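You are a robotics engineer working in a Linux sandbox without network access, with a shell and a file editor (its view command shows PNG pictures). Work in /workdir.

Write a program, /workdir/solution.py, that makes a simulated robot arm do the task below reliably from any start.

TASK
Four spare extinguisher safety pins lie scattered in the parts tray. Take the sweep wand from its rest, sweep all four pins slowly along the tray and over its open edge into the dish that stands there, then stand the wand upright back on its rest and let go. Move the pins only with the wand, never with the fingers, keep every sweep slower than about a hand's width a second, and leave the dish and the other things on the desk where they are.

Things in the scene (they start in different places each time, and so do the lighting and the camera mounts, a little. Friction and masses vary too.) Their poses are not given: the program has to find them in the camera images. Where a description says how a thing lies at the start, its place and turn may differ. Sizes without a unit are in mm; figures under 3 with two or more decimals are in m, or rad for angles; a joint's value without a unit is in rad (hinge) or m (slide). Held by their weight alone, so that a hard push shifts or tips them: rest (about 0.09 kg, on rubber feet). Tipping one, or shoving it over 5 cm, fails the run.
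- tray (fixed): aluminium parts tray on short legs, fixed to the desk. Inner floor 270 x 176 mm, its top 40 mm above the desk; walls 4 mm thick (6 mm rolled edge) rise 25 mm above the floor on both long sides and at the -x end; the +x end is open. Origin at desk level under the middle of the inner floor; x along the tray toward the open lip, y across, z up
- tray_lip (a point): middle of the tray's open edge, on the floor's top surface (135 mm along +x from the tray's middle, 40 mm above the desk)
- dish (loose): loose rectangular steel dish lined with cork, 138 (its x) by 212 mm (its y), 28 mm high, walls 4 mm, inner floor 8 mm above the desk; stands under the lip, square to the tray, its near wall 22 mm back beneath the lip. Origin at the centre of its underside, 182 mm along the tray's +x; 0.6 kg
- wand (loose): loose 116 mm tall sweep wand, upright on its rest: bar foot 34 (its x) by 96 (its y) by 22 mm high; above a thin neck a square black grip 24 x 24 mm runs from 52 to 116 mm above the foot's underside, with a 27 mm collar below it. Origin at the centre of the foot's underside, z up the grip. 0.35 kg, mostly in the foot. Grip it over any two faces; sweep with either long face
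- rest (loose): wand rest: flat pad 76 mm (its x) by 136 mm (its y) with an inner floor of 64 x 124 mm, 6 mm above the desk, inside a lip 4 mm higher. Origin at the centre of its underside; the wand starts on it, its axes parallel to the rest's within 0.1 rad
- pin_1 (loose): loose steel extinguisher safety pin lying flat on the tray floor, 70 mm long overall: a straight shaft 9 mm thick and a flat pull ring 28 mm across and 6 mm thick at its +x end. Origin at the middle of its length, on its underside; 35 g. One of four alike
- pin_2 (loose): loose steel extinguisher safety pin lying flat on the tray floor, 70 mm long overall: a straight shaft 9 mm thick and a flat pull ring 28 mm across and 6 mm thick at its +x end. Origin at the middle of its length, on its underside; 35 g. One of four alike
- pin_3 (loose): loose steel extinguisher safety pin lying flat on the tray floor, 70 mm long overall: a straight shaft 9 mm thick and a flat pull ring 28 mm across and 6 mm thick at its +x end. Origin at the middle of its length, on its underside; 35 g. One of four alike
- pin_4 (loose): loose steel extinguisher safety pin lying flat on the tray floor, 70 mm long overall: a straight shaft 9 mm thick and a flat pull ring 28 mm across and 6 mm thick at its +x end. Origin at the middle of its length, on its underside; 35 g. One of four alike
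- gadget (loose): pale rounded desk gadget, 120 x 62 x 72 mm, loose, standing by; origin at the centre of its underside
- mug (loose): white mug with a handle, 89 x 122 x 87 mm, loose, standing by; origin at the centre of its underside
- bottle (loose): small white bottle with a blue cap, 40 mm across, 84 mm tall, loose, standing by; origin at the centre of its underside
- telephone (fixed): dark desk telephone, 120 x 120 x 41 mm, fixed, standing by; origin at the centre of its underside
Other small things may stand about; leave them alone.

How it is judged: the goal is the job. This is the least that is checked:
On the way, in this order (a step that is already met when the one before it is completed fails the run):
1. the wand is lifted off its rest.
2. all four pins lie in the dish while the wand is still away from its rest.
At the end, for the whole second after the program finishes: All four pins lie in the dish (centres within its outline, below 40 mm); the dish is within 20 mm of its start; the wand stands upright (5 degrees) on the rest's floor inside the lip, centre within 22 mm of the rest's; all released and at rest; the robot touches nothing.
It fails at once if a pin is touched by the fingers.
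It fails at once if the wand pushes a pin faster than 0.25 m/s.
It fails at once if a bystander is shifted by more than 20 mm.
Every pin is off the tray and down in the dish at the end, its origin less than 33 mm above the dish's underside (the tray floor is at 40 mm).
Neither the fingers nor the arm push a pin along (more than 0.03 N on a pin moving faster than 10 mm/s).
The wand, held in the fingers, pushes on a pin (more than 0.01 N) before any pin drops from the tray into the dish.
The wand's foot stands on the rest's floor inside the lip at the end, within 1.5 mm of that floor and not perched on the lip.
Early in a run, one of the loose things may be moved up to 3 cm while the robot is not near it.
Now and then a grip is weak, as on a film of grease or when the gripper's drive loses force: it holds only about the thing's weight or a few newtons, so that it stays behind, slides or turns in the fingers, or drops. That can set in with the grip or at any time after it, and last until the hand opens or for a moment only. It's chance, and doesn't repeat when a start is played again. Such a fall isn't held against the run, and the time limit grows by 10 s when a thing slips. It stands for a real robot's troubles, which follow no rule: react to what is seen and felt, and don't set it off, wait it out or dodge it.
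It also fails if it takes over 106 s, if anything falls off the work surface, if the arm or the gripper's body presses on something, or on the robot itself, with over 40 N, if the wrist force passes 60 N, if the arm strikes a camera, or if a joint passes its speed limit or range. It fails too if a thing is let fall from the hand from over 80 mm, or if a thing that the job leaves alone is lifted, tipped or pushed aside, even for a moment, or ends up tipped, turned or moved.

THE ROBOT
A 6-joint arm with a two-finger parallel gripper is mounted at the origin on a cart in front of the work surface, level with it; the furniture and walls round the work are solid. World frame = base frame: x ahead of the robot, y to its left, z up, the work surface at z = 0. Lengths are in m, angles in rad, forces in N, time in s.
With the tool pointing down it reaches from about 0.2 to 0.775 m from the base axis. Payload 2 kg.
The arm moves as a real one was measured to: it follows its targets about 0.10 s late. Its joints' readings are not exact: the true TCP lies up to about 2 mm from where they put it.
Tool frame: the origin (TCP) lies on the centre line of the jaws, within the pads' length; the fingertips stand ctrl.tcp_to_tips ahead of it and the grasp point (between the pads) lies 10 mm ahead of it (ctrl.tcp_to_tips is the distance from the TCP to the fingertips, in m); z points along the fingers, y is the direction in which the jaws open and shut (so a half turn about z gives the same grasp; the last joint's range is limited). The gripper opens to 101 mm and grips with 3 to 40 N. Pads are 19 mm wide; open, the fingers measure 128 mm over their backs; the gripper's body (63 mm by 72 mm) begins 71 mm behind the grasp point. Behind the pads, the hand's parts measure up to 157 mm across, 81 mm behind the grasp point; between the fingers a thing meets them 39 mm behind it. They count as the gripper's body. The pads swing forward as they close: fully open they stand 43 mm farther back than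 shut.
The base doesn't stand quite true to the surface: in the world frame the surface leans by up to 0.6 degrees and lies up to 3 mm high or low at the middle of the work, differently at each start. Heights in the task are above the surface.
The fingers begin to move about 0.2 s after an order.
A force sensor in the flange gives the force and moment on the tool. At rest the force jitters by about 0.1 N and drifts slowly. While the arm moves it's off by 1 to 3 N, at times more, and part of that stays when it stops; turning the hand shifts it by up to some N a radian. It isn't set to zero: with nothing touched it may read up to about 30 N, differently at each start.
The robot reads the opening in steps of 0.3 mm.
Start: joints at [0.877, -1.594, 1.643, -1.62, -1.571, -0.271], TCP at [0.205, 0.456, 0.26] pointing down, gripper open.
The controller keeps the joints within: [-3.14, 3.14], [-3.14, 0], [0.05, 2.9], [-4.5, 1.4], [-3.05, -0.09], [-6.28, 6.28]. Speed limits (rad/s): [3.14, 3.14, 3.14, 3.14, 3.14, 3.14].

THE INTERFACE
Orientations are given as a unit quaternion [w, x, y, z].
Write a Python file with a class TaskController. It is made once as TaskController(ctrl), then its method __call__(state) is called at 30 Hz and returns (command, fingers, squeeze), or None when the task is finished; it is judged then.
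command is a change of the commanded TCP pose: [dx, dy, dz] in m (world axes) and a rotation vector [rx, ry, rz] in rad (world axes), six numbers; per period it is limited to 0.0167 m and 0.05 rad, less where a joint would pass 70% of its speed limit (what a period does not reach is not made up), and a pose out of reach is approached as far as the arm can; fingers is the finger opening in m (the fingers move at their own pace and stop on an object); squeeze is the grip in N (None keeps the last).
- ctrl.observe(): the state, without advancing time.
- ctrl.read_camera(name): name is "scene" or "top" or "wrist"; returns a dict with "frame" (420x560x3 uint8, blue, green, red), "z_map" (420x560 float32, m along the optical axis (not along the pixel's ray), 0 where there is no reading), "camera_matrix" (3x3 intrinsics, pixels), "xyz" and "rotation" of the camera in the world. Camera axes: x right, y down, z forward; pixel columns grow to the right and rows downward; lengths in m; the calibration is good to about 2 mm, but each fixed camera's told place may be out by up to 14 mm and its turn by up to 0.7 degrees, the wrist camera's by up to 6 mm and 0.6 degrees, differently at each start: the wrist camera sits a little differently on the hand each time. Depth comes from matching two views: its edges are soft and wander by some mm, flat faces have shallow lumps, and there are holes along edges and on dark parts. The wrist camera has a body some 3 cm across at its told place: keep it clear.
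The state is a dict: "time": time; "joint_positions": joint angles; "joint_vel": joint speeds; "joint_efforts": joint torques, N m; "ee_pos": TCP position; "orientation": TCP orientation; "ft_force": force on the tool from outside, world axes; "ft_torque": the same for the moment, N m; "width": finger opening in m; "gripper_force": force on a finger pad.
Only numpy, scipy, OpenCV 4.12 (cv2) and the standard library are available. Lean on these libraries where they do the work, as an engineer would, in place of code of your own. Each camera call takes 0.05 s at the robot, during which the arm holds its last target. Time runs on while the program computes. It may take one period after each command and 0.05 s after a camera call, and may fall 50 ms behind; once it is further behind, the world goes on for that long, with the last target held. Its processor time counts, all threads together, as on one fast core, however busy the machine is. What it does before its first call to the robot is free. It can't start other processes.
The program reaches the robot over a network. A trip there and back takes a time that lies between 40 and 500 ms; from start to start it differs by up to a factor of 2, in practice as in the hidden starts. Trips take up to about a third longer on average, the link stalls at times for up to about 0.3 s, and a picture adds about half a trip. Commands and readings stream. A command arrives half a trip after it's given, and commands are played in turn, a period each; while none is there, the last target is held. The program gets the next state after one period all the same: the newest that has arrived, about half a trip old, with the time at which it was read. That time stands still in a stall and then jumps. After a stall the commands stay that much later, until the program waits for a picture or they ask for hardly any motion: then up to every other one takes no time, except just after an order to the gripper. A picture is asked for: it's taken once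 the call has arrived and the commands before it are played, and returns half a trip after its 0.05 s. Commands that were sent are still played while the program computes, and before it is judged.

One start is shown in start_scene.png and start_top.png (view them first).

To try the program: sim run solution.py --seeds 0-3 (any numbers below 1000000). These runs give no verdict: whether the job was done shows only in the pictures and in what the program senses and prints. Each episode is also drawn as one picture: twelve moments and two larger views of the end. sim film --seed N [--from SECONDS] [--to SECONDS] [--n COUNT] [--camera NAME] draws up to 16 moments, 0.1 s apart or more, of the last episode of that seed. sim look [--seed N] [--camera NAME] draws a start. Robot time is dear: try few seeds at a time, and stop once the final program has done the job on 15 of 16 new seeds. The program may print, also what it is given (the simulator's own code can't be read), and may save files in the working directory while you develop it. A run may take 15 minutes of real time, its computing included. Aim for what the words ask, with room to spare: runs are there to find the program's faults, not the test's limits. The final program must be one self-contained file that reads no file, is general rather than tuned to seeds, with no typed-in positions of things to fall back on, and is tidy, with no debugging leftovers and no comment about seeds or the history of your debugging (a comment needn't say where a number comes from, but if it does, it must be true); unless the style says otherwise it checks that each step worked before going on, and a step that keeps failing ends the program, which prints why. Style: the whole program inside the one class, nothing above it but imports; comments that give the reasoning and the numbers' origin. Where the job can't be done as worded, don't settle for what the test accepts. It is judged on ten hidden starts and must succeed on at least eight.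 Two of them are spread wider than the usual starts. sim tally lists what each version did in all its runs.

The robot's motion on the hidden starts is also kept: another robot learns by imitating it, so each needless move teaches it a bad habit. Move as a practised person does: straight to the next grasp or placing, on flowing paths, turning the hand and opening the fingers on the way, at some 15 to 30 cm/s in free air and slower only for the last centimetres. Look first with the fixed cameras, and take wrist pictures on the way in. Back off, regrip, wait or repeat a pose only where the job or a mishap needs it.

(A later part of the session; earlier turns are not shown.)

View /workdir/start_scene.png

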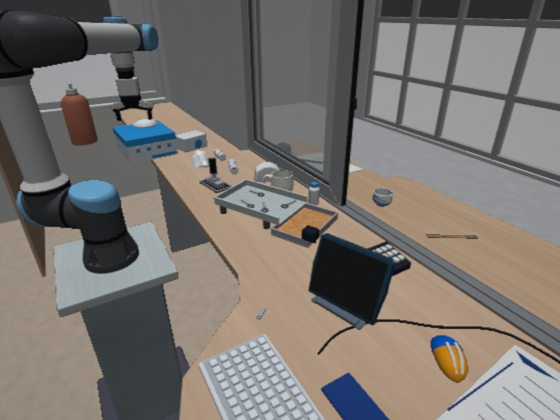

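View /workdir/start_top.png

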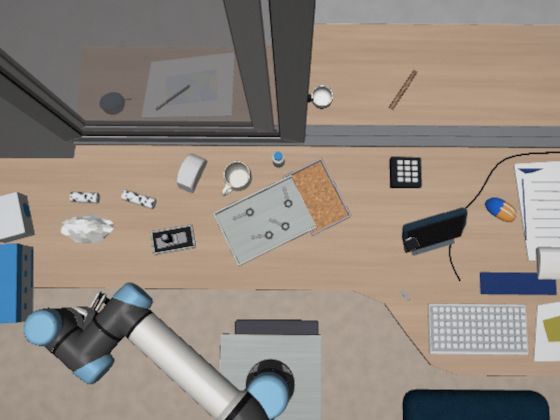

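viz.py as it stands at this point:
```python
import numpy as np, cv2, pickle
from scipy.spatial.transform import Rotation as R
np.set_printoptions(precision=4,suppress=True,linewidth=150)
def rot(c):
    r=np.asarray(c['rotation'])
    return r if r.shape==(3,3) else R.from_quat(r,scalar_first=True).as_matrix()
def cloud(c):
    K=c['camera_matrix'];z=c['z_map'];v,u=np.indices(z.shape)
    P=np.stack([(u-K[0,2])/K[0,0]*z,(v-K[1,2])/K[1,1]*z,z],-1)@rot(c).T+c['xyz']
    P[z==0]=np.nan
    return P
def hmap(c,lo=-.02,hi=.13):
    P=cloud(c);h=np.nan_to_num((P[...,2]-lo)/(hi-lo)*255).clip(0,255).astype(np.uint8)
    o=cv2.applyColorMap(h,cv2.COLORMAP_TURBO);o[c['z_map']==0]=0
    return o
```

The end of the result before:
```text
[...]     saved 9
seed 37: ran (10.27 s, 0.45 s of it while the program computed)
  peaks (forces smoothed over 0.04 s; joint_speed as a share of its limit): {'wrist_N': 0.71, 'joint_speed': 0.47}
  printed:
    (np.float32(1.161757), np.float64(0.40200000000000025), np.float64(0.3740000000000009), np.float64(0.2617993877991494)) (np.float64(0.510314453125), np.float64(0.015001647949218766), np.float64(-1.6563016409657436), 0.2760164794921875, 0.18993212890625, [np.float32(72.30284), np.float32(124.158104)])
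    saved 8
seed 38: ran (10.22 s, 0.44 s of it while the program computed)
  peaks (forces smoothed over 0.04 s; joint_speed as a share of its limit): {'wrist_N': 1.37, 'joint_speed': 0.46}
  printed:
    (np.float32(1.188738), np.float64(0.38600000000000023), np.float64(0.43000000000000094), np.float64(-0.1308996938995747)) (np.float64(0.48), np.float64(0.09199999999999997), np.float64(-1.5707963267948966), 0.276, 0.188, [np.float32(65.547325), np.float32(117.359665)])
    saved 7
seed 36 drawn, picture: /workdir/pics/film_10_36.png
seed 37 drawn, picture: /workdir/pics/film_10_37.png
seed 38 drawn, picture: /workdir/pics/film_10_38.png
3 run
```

```bash
cd /workdir; python3 -c "
from viz import *
rows=[];rows2=[]
for k in (6,7,8,9):
    d=pickle.load(open(f'data/q{k}.pkl','rb'));p=d['pics']
    rows.append(np.hstack([p[i]['frame'] for i in (2,4,5)]));rows2.append(np.hstack([hmap(p[i],-.01,.08) for i in (2,4,5)]))
    print(set(l['tt'] for l in d['log']))
    for c in p[1:6]:
        Rt=R.from_quat(c['st']['orientation'],scalar_first=True).as_matrix()
        print(c['st']['time'],c['st']['width'],c['st']['ee_pos']-c['cp'],Rt.T@(c['xyz']-c['st']['ee_pos']),c['st']['ft_force'])
    print(c['camera_matrix'][:2].ravel(),R.from_matrix(Rt.T@rot(c)).as_quat())
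cv2.imwrite('m.png',np.vstack(rows));cv2.imwrite('m2.png',np.vstack(rows2))
"
```

View /workdir/m.png

View /workdir/m2.png

```text
{0.025}
1.2333 0.10089 [-0. -0. -0.] [ 0.0935 -0.0029 -0.1485] [ 2.894  -1.7703 -2.7408]
3.2917 0.06498 [ 0. -0. -0.] [ 0.0935 -0.0032 -0.1485] [ 2.6849 -1.1464 -3.1883]
4.1167 0.06498 [-0.     -0.     -0.0001] [ 0.0935 -0.0029 -0.1485] [ 2.5818 -1.0832 -2.9366]
7.3333 0.02394 [-0.      0.     -0.0001] [ 0.0941 -0.0009 -0.1484] [ 2.5715 -1.8697 -3.1266]
9.325 0.02394 [-0.      0.0001 -0.0001] [ 0.0935 -0.0007 -0.1484] [ 2.3107 -1.449  -2.9313]
[438.6436   0.     278.6664   0.     438.6436 207.0754] [-0.1489 -0.1485  0.6912  0.6914]
{0.025}
0.9667 0.10089 [-0.  0.  0.] [ 0.0935 -0.0029 -0.1485] [6.7237 1.5167 0.5166]
2.8833 0.06498 [-0. -0. -0.] [ 0.0935 -0.0032 -0.1485] [6.0847 2.3178 0.7926]
3.7 0.06498 [0. 0. 0.] [ 0.0935 -0.003  -0.1484] [6.4488 2.2508 0.8944]
6.4333 0.02394 [-0.  0.  0.] [ 0.0941 -0.0008 -0.1484] [7.5542 3.3305 0.7759]
8.5083 0.02394 [ 0.      0.0001 -0.    ] [ 0.0935 -0.0006 -0.1485] [7.1584 3.1039 0.7318]
[438.6436   0.     278.6664   0.     438.6436 207.0754] [-0.149  -0.1485  0.6912  0.6914]
{0.025}
1.0667 0.10089 [-0.  0. -0.] [ 0.0935 -0.0029 -0.1484] [-3.6893  5.082  -5.1366]
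3.2667 0.06498 [ 0. -0. -0.] [ 0.0936 -0.0031 -0.1485] [-3.9397  3.5326 -5.2509]
4.15 0.06498 [ 0. -0. -0.] [ 0.0935 -0.003  -0.1484] [-3.8405  3.5791 -5.2776]
6.4417 0.02394 [-0.  0. -0.] [ 0.0951  0.0003 -0.1484] [ 0.1248  1.2218 -5.1192]
8.5083 0.02394 [ 0.      0.0001 -0.    ] [ 0.0935 -0.0008 -0.1485] [-0.1929  0.8004 -5.3073]
[438.6436   0.     278.6664   0.     438.6436 207.0754] [-0.149  -0.1485  0.6912  0.6914]
{0.025}
0.8583 0.10089 [-0.  0.  0.] [ 0.0935 -0.0029 -0.1484] [-4.3359 -0.35   -1.7725]
4.0333 0.06498 [ 0. -0. -0.] [ 0.0935 -0.0031 -0.1484] [-4.5835  0.0352 -1.8117]
4.875 0.06498 [-0.  0. -0.] [ 0.0935 -0.003  -0.1485] [-4.4576  0.2291 -1.7682]
7.5833 0.02394 [0. 0. 0.] [ 0.0942 -0.0004 -0.1484] [-3.0237  2.5994 -1.6547]
9.5917 0.02394 [0.     0.0001 0.    ] [ 0.0935 -0.0006 -0.1484] [-3.2648  2.8358 -1.7627]
[438.6436   0.     278.6664   0.     438.6436 207.0754] [-0.1489 -0.1485  0.6912  0.6914]
```

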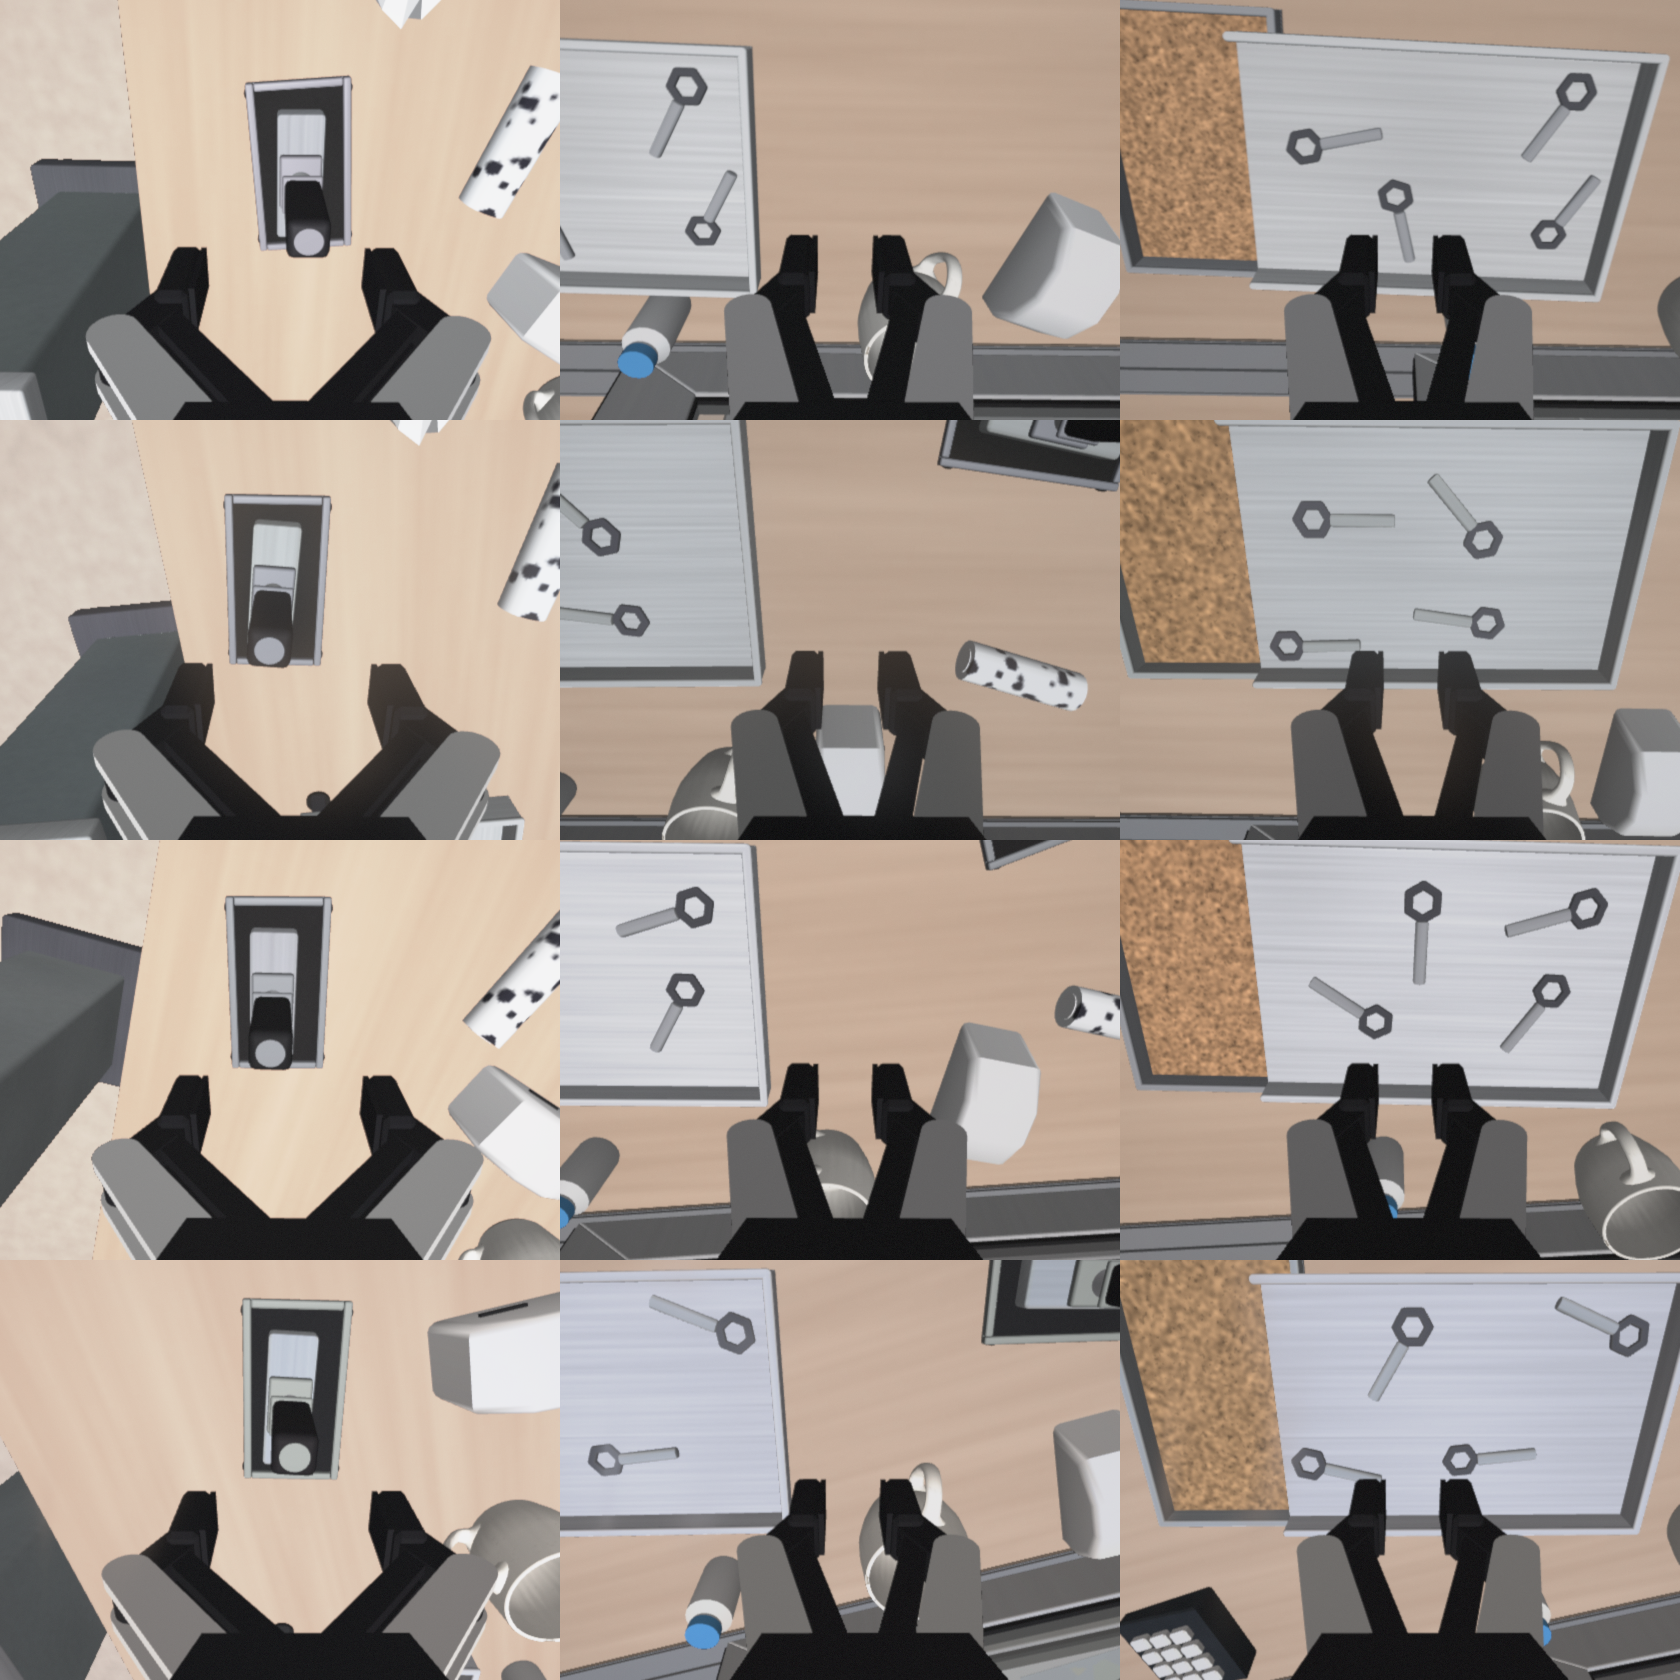

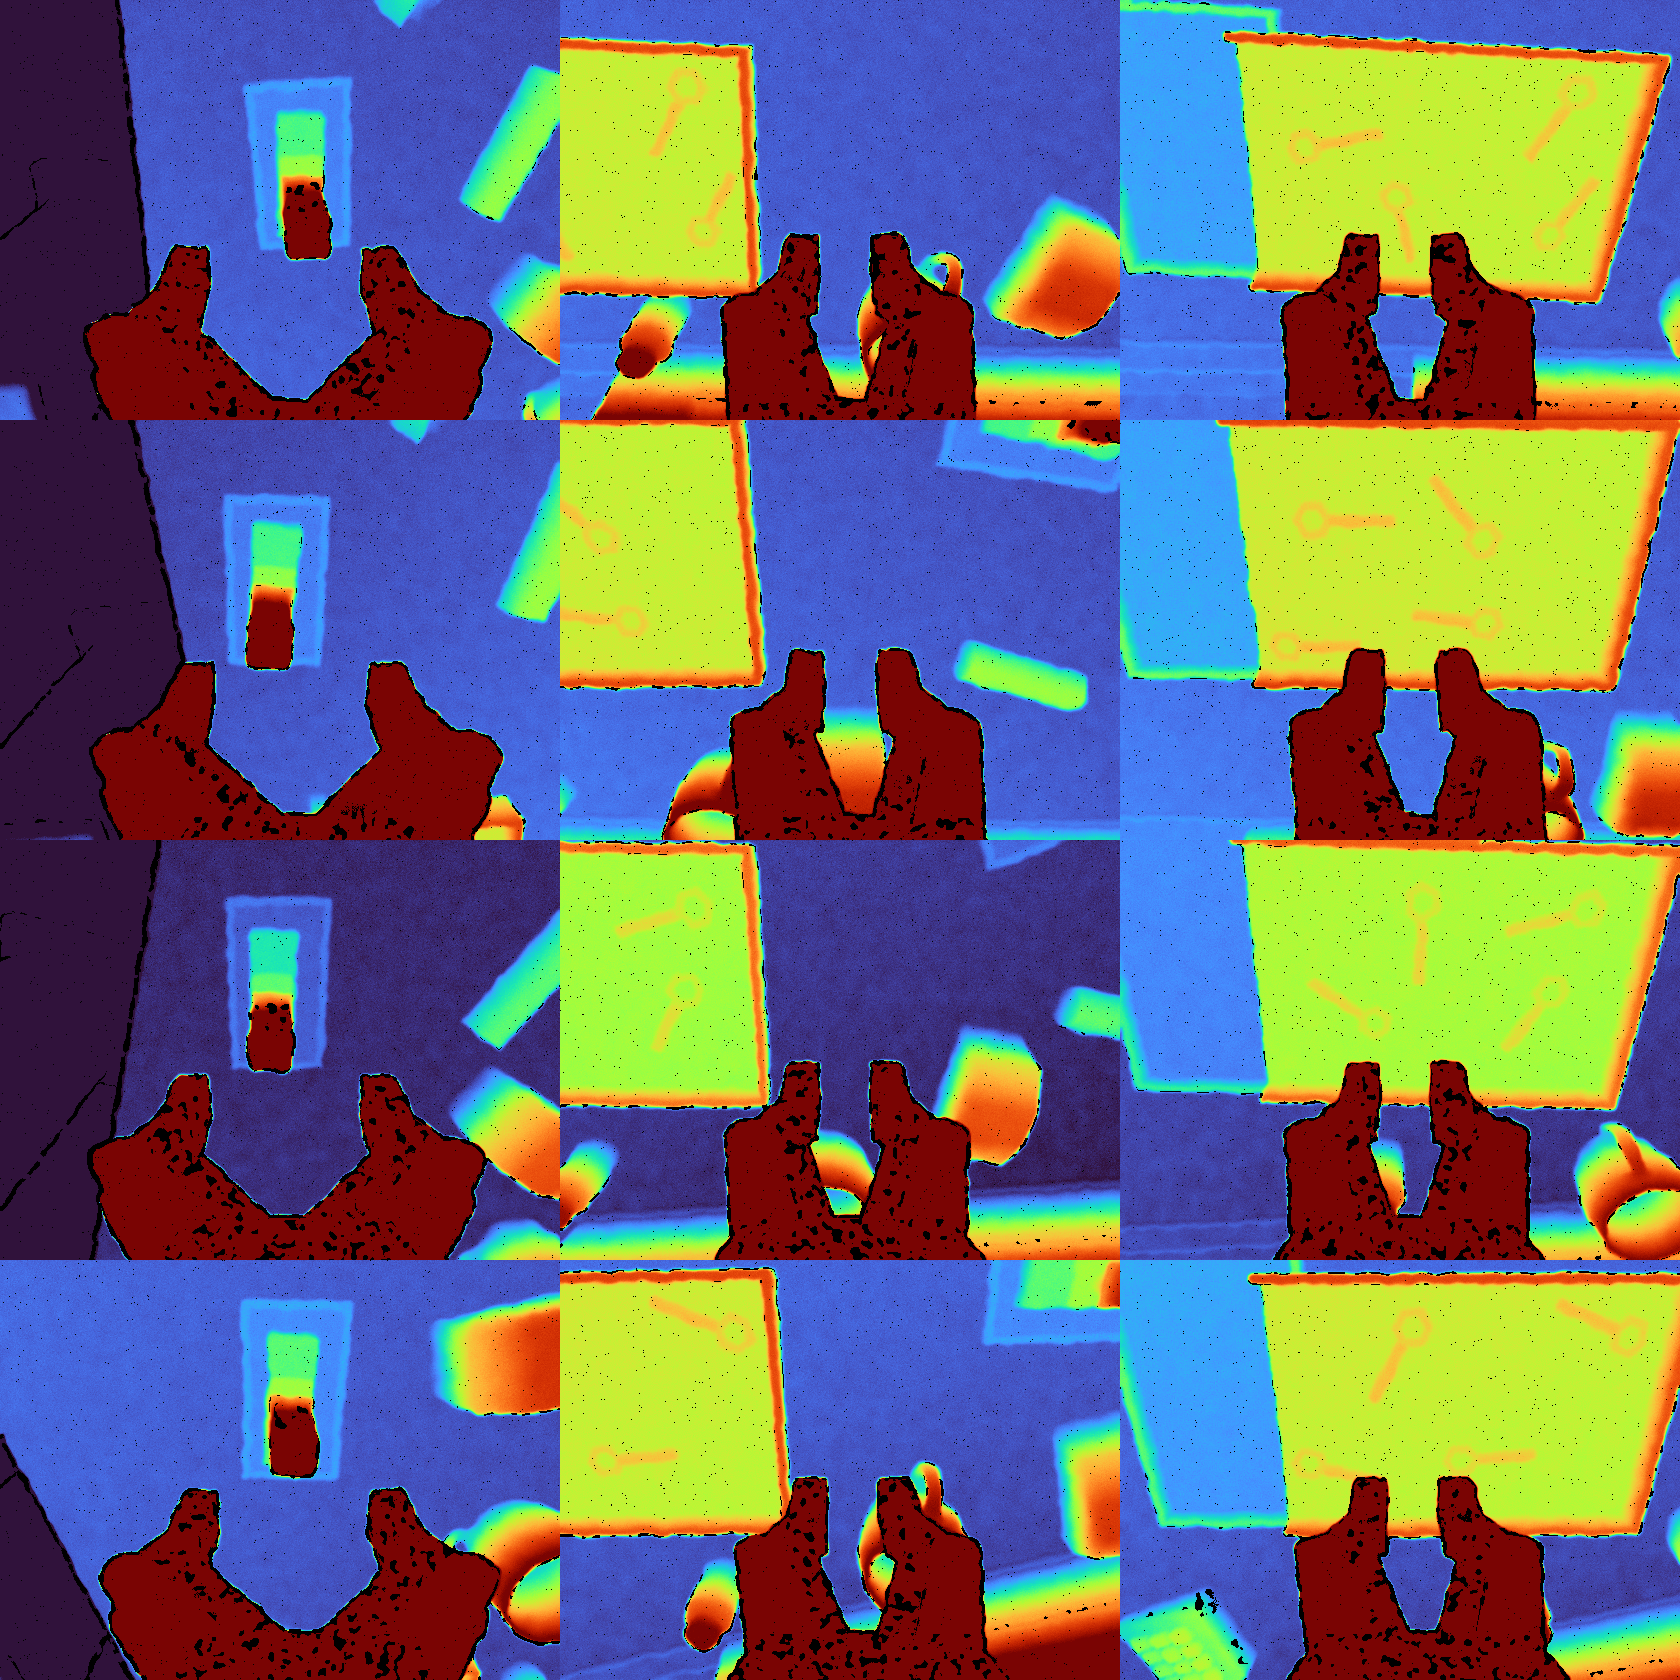

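```bash
cd /workdir; cat > an.py <<'E'
from viz import *
def plane(P,z0,tol=.008):
    Q=P[abs(P[...,2]-z0)<tol]
    if len(Q)<500: return np.zeros(3),0,np.zeros(2)
    c=Q[:,:2].mean(0);A=np.c_[Q[:,:2]-c,np.ones(len(Q))];pl=np.array([0,0,np.median(Q[:,2])])
    for t in(.004,.002,.0015,.0015):
        k=abs(A@pl-Q[:,2])<t;pl=np.linalg.lstsq(A[k],Q[k,2],rcond=None)[0]
    return pl*1e3,(A@pl-Q[:,2])[k].std()*1e3,c
for k in (6,7,8,9):
    d=pickle.load(open(f'data/q{k}.pkl','rb'));p=d['pics'];print(k)
    for c in p[1:6]:
        P=cloud(c);a=plane(P,0,.012);b=plane(P,.04,.012)
        print(a[0].round(2),round(a[1],2),a[2].round(3),'|',b[0].round(2),round(b[1],2),b[2].round(3), round(b[0][2]-a[0][2]-a[0][:2]@(b[2]-a[2]),2))
    for i in(2,3,4,5):
        c=p[i];Rm=R.from_quat([-0.1489,-0.1485,0.6912,0.6914]).as_matrix()
        T=(cloud(c)-c['xyz'])@rot(c)@Rm.T+[.0935,-.003,-.1485]
        m=(T[...,2]<.035)
        out=[]
        for sg in(-1,1):
            Q=T[m&(T[...,1]*sg>0)&(T[...,2]>-.012)]*1e3
            out+=[np.percentile(Q[:,0],[50,90]),np.percentile(Q[:,1],[5,50,95]),np.percentile(Q[:,2],[95])]
        print(np.concatenate(out).round(1))
rows=[]
for k in (6,9):
    p=pickle.load(open(f'data/q{k}.pkl','rb'))['pics']
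    rows.append(cv2.resize(((p[2]['frame'][30:420,80:500]/255)**.6*255).astype(np.uint8),None,fx=2.3,fy=2.3,interpolation=cv2.INTER_CUBIC))
cv2.imwrite('m.png',np.hstack(rows))
E
python3 an.py
```

View /workdir/m.png

```text
6
[-5.33 -5.67 -1.87] 0.71 [0.345 0.33 ] | [ 1.13 -6.14 32.79] 0.75 [0.402 0.389] 35.29
[-4.51 -7.26 -1.53] 0.67 [0.452 0.384] | [-9.99 -7.   32.58] 0.78 [0.56 0.37] 34.49
[-4.58 -7.37 -1.54] 0.67 [0.452 0.385] | [-9.15 -6.27 32.57] 0.78 [0.559 0.369] 34.48
[ 2.57 -6.84 -1.02] 0.69 [0.578 0.141] | [ 2.   -2.78 40.16] 0.68 [0.599 0.002] 40.18
[ 2.98 -6.97  0.64] 0.72 [ 0.629 -0.174] | [ 2.02 -5.96 39.92] 0.67 [ 0.572 -0.092] 40.02
[  4.    5.6 -49.  -37.  -32.7  17.6   3.5   4.8  32.1  36.2  50.8  18. ]
[  3.1   5.3 -51.  -35.8 -32.6  20.6   3.4   4.7  32.4  37.   51.2  15.3]
[  4.    5.4 -30.8 -17.3 -12.6  22.    3.7   4.9  12.4  17.1  29.2  19.9]
[  3.9   5.4 -28.6 -16.2 -12.7  19.    3.1   4.9  12.   16.4  29.9  20.7]
7
[  6.43 -10.    -2.18] 0.71 [0.349 0.339] | [  2.84 -10.01  33.72] 0.75 [0.37  0.314] 35.51
[ 6.75 -9.46 -1.71] 0.67 [0.447 0.388] | [  1.13 -12.29  33.52] 0.79 [0.514 0.372] 34.62
[ 6.72 -9.47 -1.72] 0.67 [0.447 0.388] | [  2.29 -12.64  33.54] 0.78 [0.513 0.372] 34.66
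[ 7.45 -6.64 -0.75] 0.68 [0.544 0.327] | [ 8.   -6.07 40.  ] 0.67 [0.487 0.169] 40.14
[ 8.2  -6.32  1.91] 0.68 [ 0.588 -0.031] | [ 7.13 -6.27 40.44] 0.67 [0.473 0.085] 40.21
[  5.9   7.  -45.  -34.2 -30.5  15.4   4.7   6.9  34.7  37.9  55.9  16.8]
[  6.    7.1 -44.9 -34.7 -30.4  18.    5.3   6.8  34.7  37.8  50.6  14.8]
[  5.9   7.  -26.1 -15.2 -10.2  19.5   5.6   7.1  14.4  18.6  29.9  19.2]
[  5.9   7.2 -25.1 -15.2 -10.2  19.2   5.5   7.   14.4  18.9  30.3  19.7]
8
[ 4.08 -4.98 -6.14] 0.72 [0.36  0.343] | [10.33 -7.88 29.38] 0.71 [0.384 0.363] 35.53
[ 0.41 -2.33 -7.02] 0.68 [0.457 0.36 ] | [ 0.61  4.73 40.03] 0.87 [0.586 0.31 ] 46.88
[ 0.42 -2.37 -7.04] 0.67 [0.457 0.36 ] | [ 7.81 11.69 39.92] 0.85 [0.586 0.31 ] 46.79
[-8.01 -4.64 -6.19] 0.68 [0.576 0.245] | [-5.98 -0.87 34.84] 0.69 [0.547 0.097] 40.12
[-4.59 -4.76 -4.02] 0.71 [ 0.603 -0.125] | [-8.41 -4.1  36.07] 0.67 [0.51  0.019] 40.35
[  6.7   8.1 -47.5 -36.2 -32.5  19.    6.    7.9  32.   35.1  50.4  18.9]
[  6.6   8.1 -47.5 -36.2 -32.4  17.4   6.7   7.9  31.6  35.7  49.7  18.5]
[  5.2   7.7 -29.8 -17.8 -12.8  22.8   5.6   8.   12.   16.7  28.2  22.2]
[  5.4   7.9 -28.4 -18.4 -12.7  22.4   5.    7.8  11.8  16.3  27.6  22.4]
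9
[-4.98  6.58 -0.65] 0.7 [0.366 0.353] | [0. 0. 0.] 0 [0. 0.] 1.15
[-6.61  6.75 -0.71] 0.67 [0.501 0.262] | [10.39 -0.5  38.62] 0.88 [0.631 0.224] 40.45
[-6.75  6.68 -0.71] 0.67 [0.501 0.262] | [12.13 -0.46 38.7 ] 0.87 [0.631 0.224] 40.54
[-14.56  -1.48  -1.58] 0.69 [0.606 0.096] | [-14.13   0.8   39.68] 0.68 [0.536 0.013] 40.11
[-14.74  -1.09  -0.87] 0.68 [ 0.543 -0.214] | [-14.54  -1.13  39.48] 0.67 [ 0.507 -0.084] 39.96
[  9.   10.2 -48.  -33.5 -29.2  19.2   8.3  10.6  35.5  38.5  55.   18.2]
[  9.   10.2 -47.6 -33.8 -29.2  21.    8.3  10.6  35.5  38.3  50.6  18.4]
[  8.2  10.3 -25.4 -14.1  -9.2  22.7   7.5  10.1  15.6  20.2  32.5  20.6]
[  8.2  10.4 -25.5 -14.4  -9.2  22.6   7.4  10.2  15.5  20.1  32.   22.8]
```

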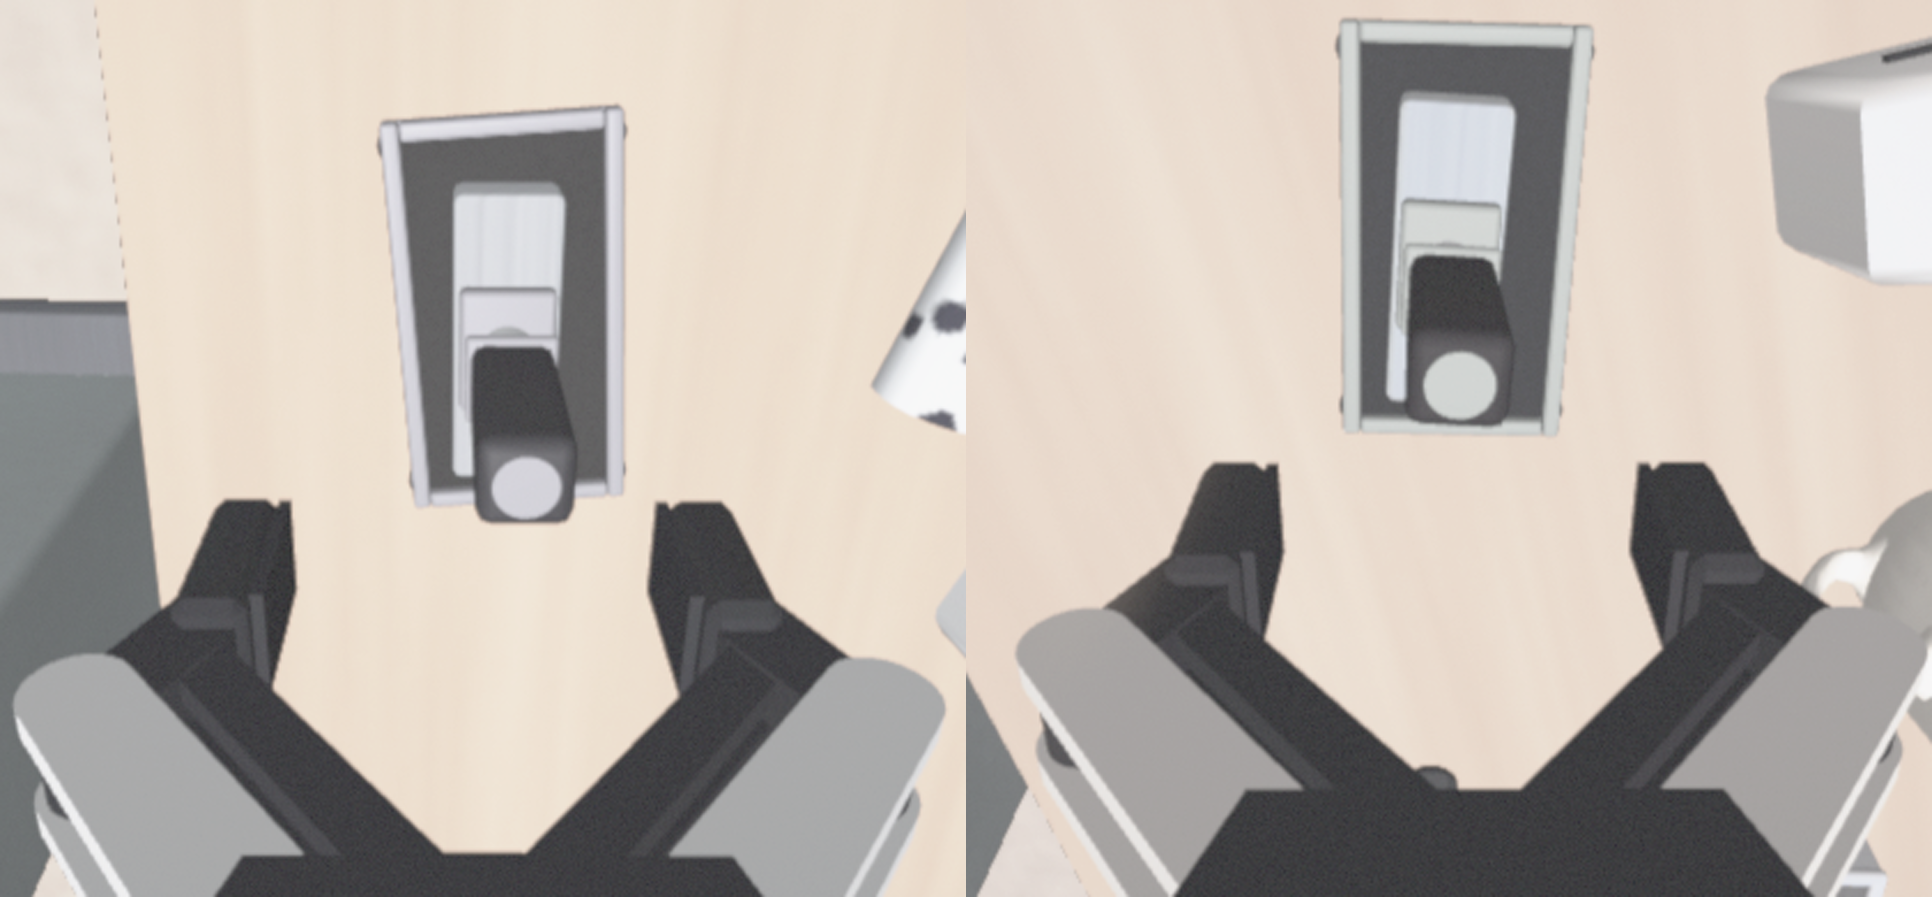

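```bash
cd /workdir; cat > an.py <<'E'
from viz import *
Rm=R.from_quat([-0.1489,-0.1485,0.6912,0.6914]).as_matrix();tm=np.array([.0935,-.003,-.1485])
W=[pickle.load(open(f'data/p{k}.pkl','rb'))['wrist'] for k in range(6)]+[pickle.load(open(f'data/q{k}.pkl','rb'))['pics'][1] for k in(6,7,8,9)]
I=[]
for c in W:
    I.append(cv2.resize(np.hstack([c['frame'][265:335,85:160],c['frame'][265:335,405:480]]),None,fx=4,fy=4,interpolation=cv2.INTER_CUBIC))
    T=((cloud(c)-c['xyz'])@rot(c)@Rm.T+tm)*1e3
    out=[]
    for sg in(-1,1):
        Q=T[(T[...,2]<10)&(T[...,2]>-40)&(T[...,1]*sg>0)]
        out+=[np.percentile(Q[:,0],[50,90]),np.percentile(Q[:,1],[50]),np.percentile(Q[:,2],[50,95])]
    print(np.concatenate(out).round(1))
cv2.imwrite('m.png',np.vstack([np.hstack(I[i:i+2]) for i in range(0,10,2)]))
# profiles
img=np.full((1000,1800,3),255,np.uint8)
def plot(a,b,ox,oy,s=6):
    u=(a*1e3*s+ox).astype(int);v=(oy-b*1e3*s).astype(int);k=(u>=0)&(u<1800)&(v>=0)&(v<1000);img[v[k],u[k]]=0
for g in range(0,1800,60):cv2.line(img,(g,0),(g,999),(220,220,255))
for g in range(0,1000,60):cv2.line(img,(0,g),(1799,g),(220,220,255))
p=pickle.load(open('data/q7.pkl','rb'))['pics']
c=p[3];P=cloud(c)[60:260,200:350].reshape(-1,3);P=P[np.isfinite(P[:,0])];P=P[P[:,2]<.135]
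top=P[P[:,2]>.116];m=top.mean(0);print(m,np.median(top[:,2]))
Q=P-[m[0],m[1],-.0017];k=abs(Q[:,0])<.006;plot(Q[k,1],Q[k,2],420,780)
k=abs(Q[:,1]-.035)<.006;plot(Q[k,0],Q[k,2],1200,780)
c=p[5];P=cloud(c).reshape(-1,3);P=P[np.isfinite(P[:,0])];k=(abs(P[:,1]+.01)<.004)&(P[:,2]<.1);
k=(abs(P[:,1]-.195)<.004)&(P[:,2]<.1);plot(P[k,0]-.48,P[k,2]-.04,1140,300)
cv2.imwrite('m2.png',img)
E
python3 an.py
```

View /workdir/m.png

View /workdir/m2.png

```text
[  5.3   7.7 -54.7 -31.9 -17.2   5.8   7.9  49.6 -30.9 -15.9]
[  8.8  10.6 -51.8 -32.  -17.3   7.1  10.5  52.9 -32.1 -15.7]
[  3.8   5.7 -51.4 -30.5 -12.4   1.4   5.3  53.9 -31.7 -12.7]
[  4.7   6.8 -50.6 -32.2 -14.9   2.9   6.9  54.6 -31.  -13.6]
[ 12.4  14.1 -50.7 -29.6 -10.7  10.7  13.6  54.7 -29.3 -12.6]
[  8.2   9.9 -51.5 -28.3 -13.6   8.5  10.4  53.7 -28.6 -13. ]
[  4.    5.5 -53.7 -32.1 -15.3   2.1   4.6  52.9 -31.1 -13.6]
[  5.3   7.2 -51.  -30.7 -14.2   4.1   6.6  54.4 -31.6 -16.2]
[  5.9   7.8 -52.5 -28.8 -12.7   5.5   7.9  51.6 -29.8 -12.8]
[  8.6  10.1 -50.  -29.4 -13.5   6.7  10.2  54.8 -29.4 -12.5]
[0.3762 0.4191 0.1202] 0.12054155898844231
```

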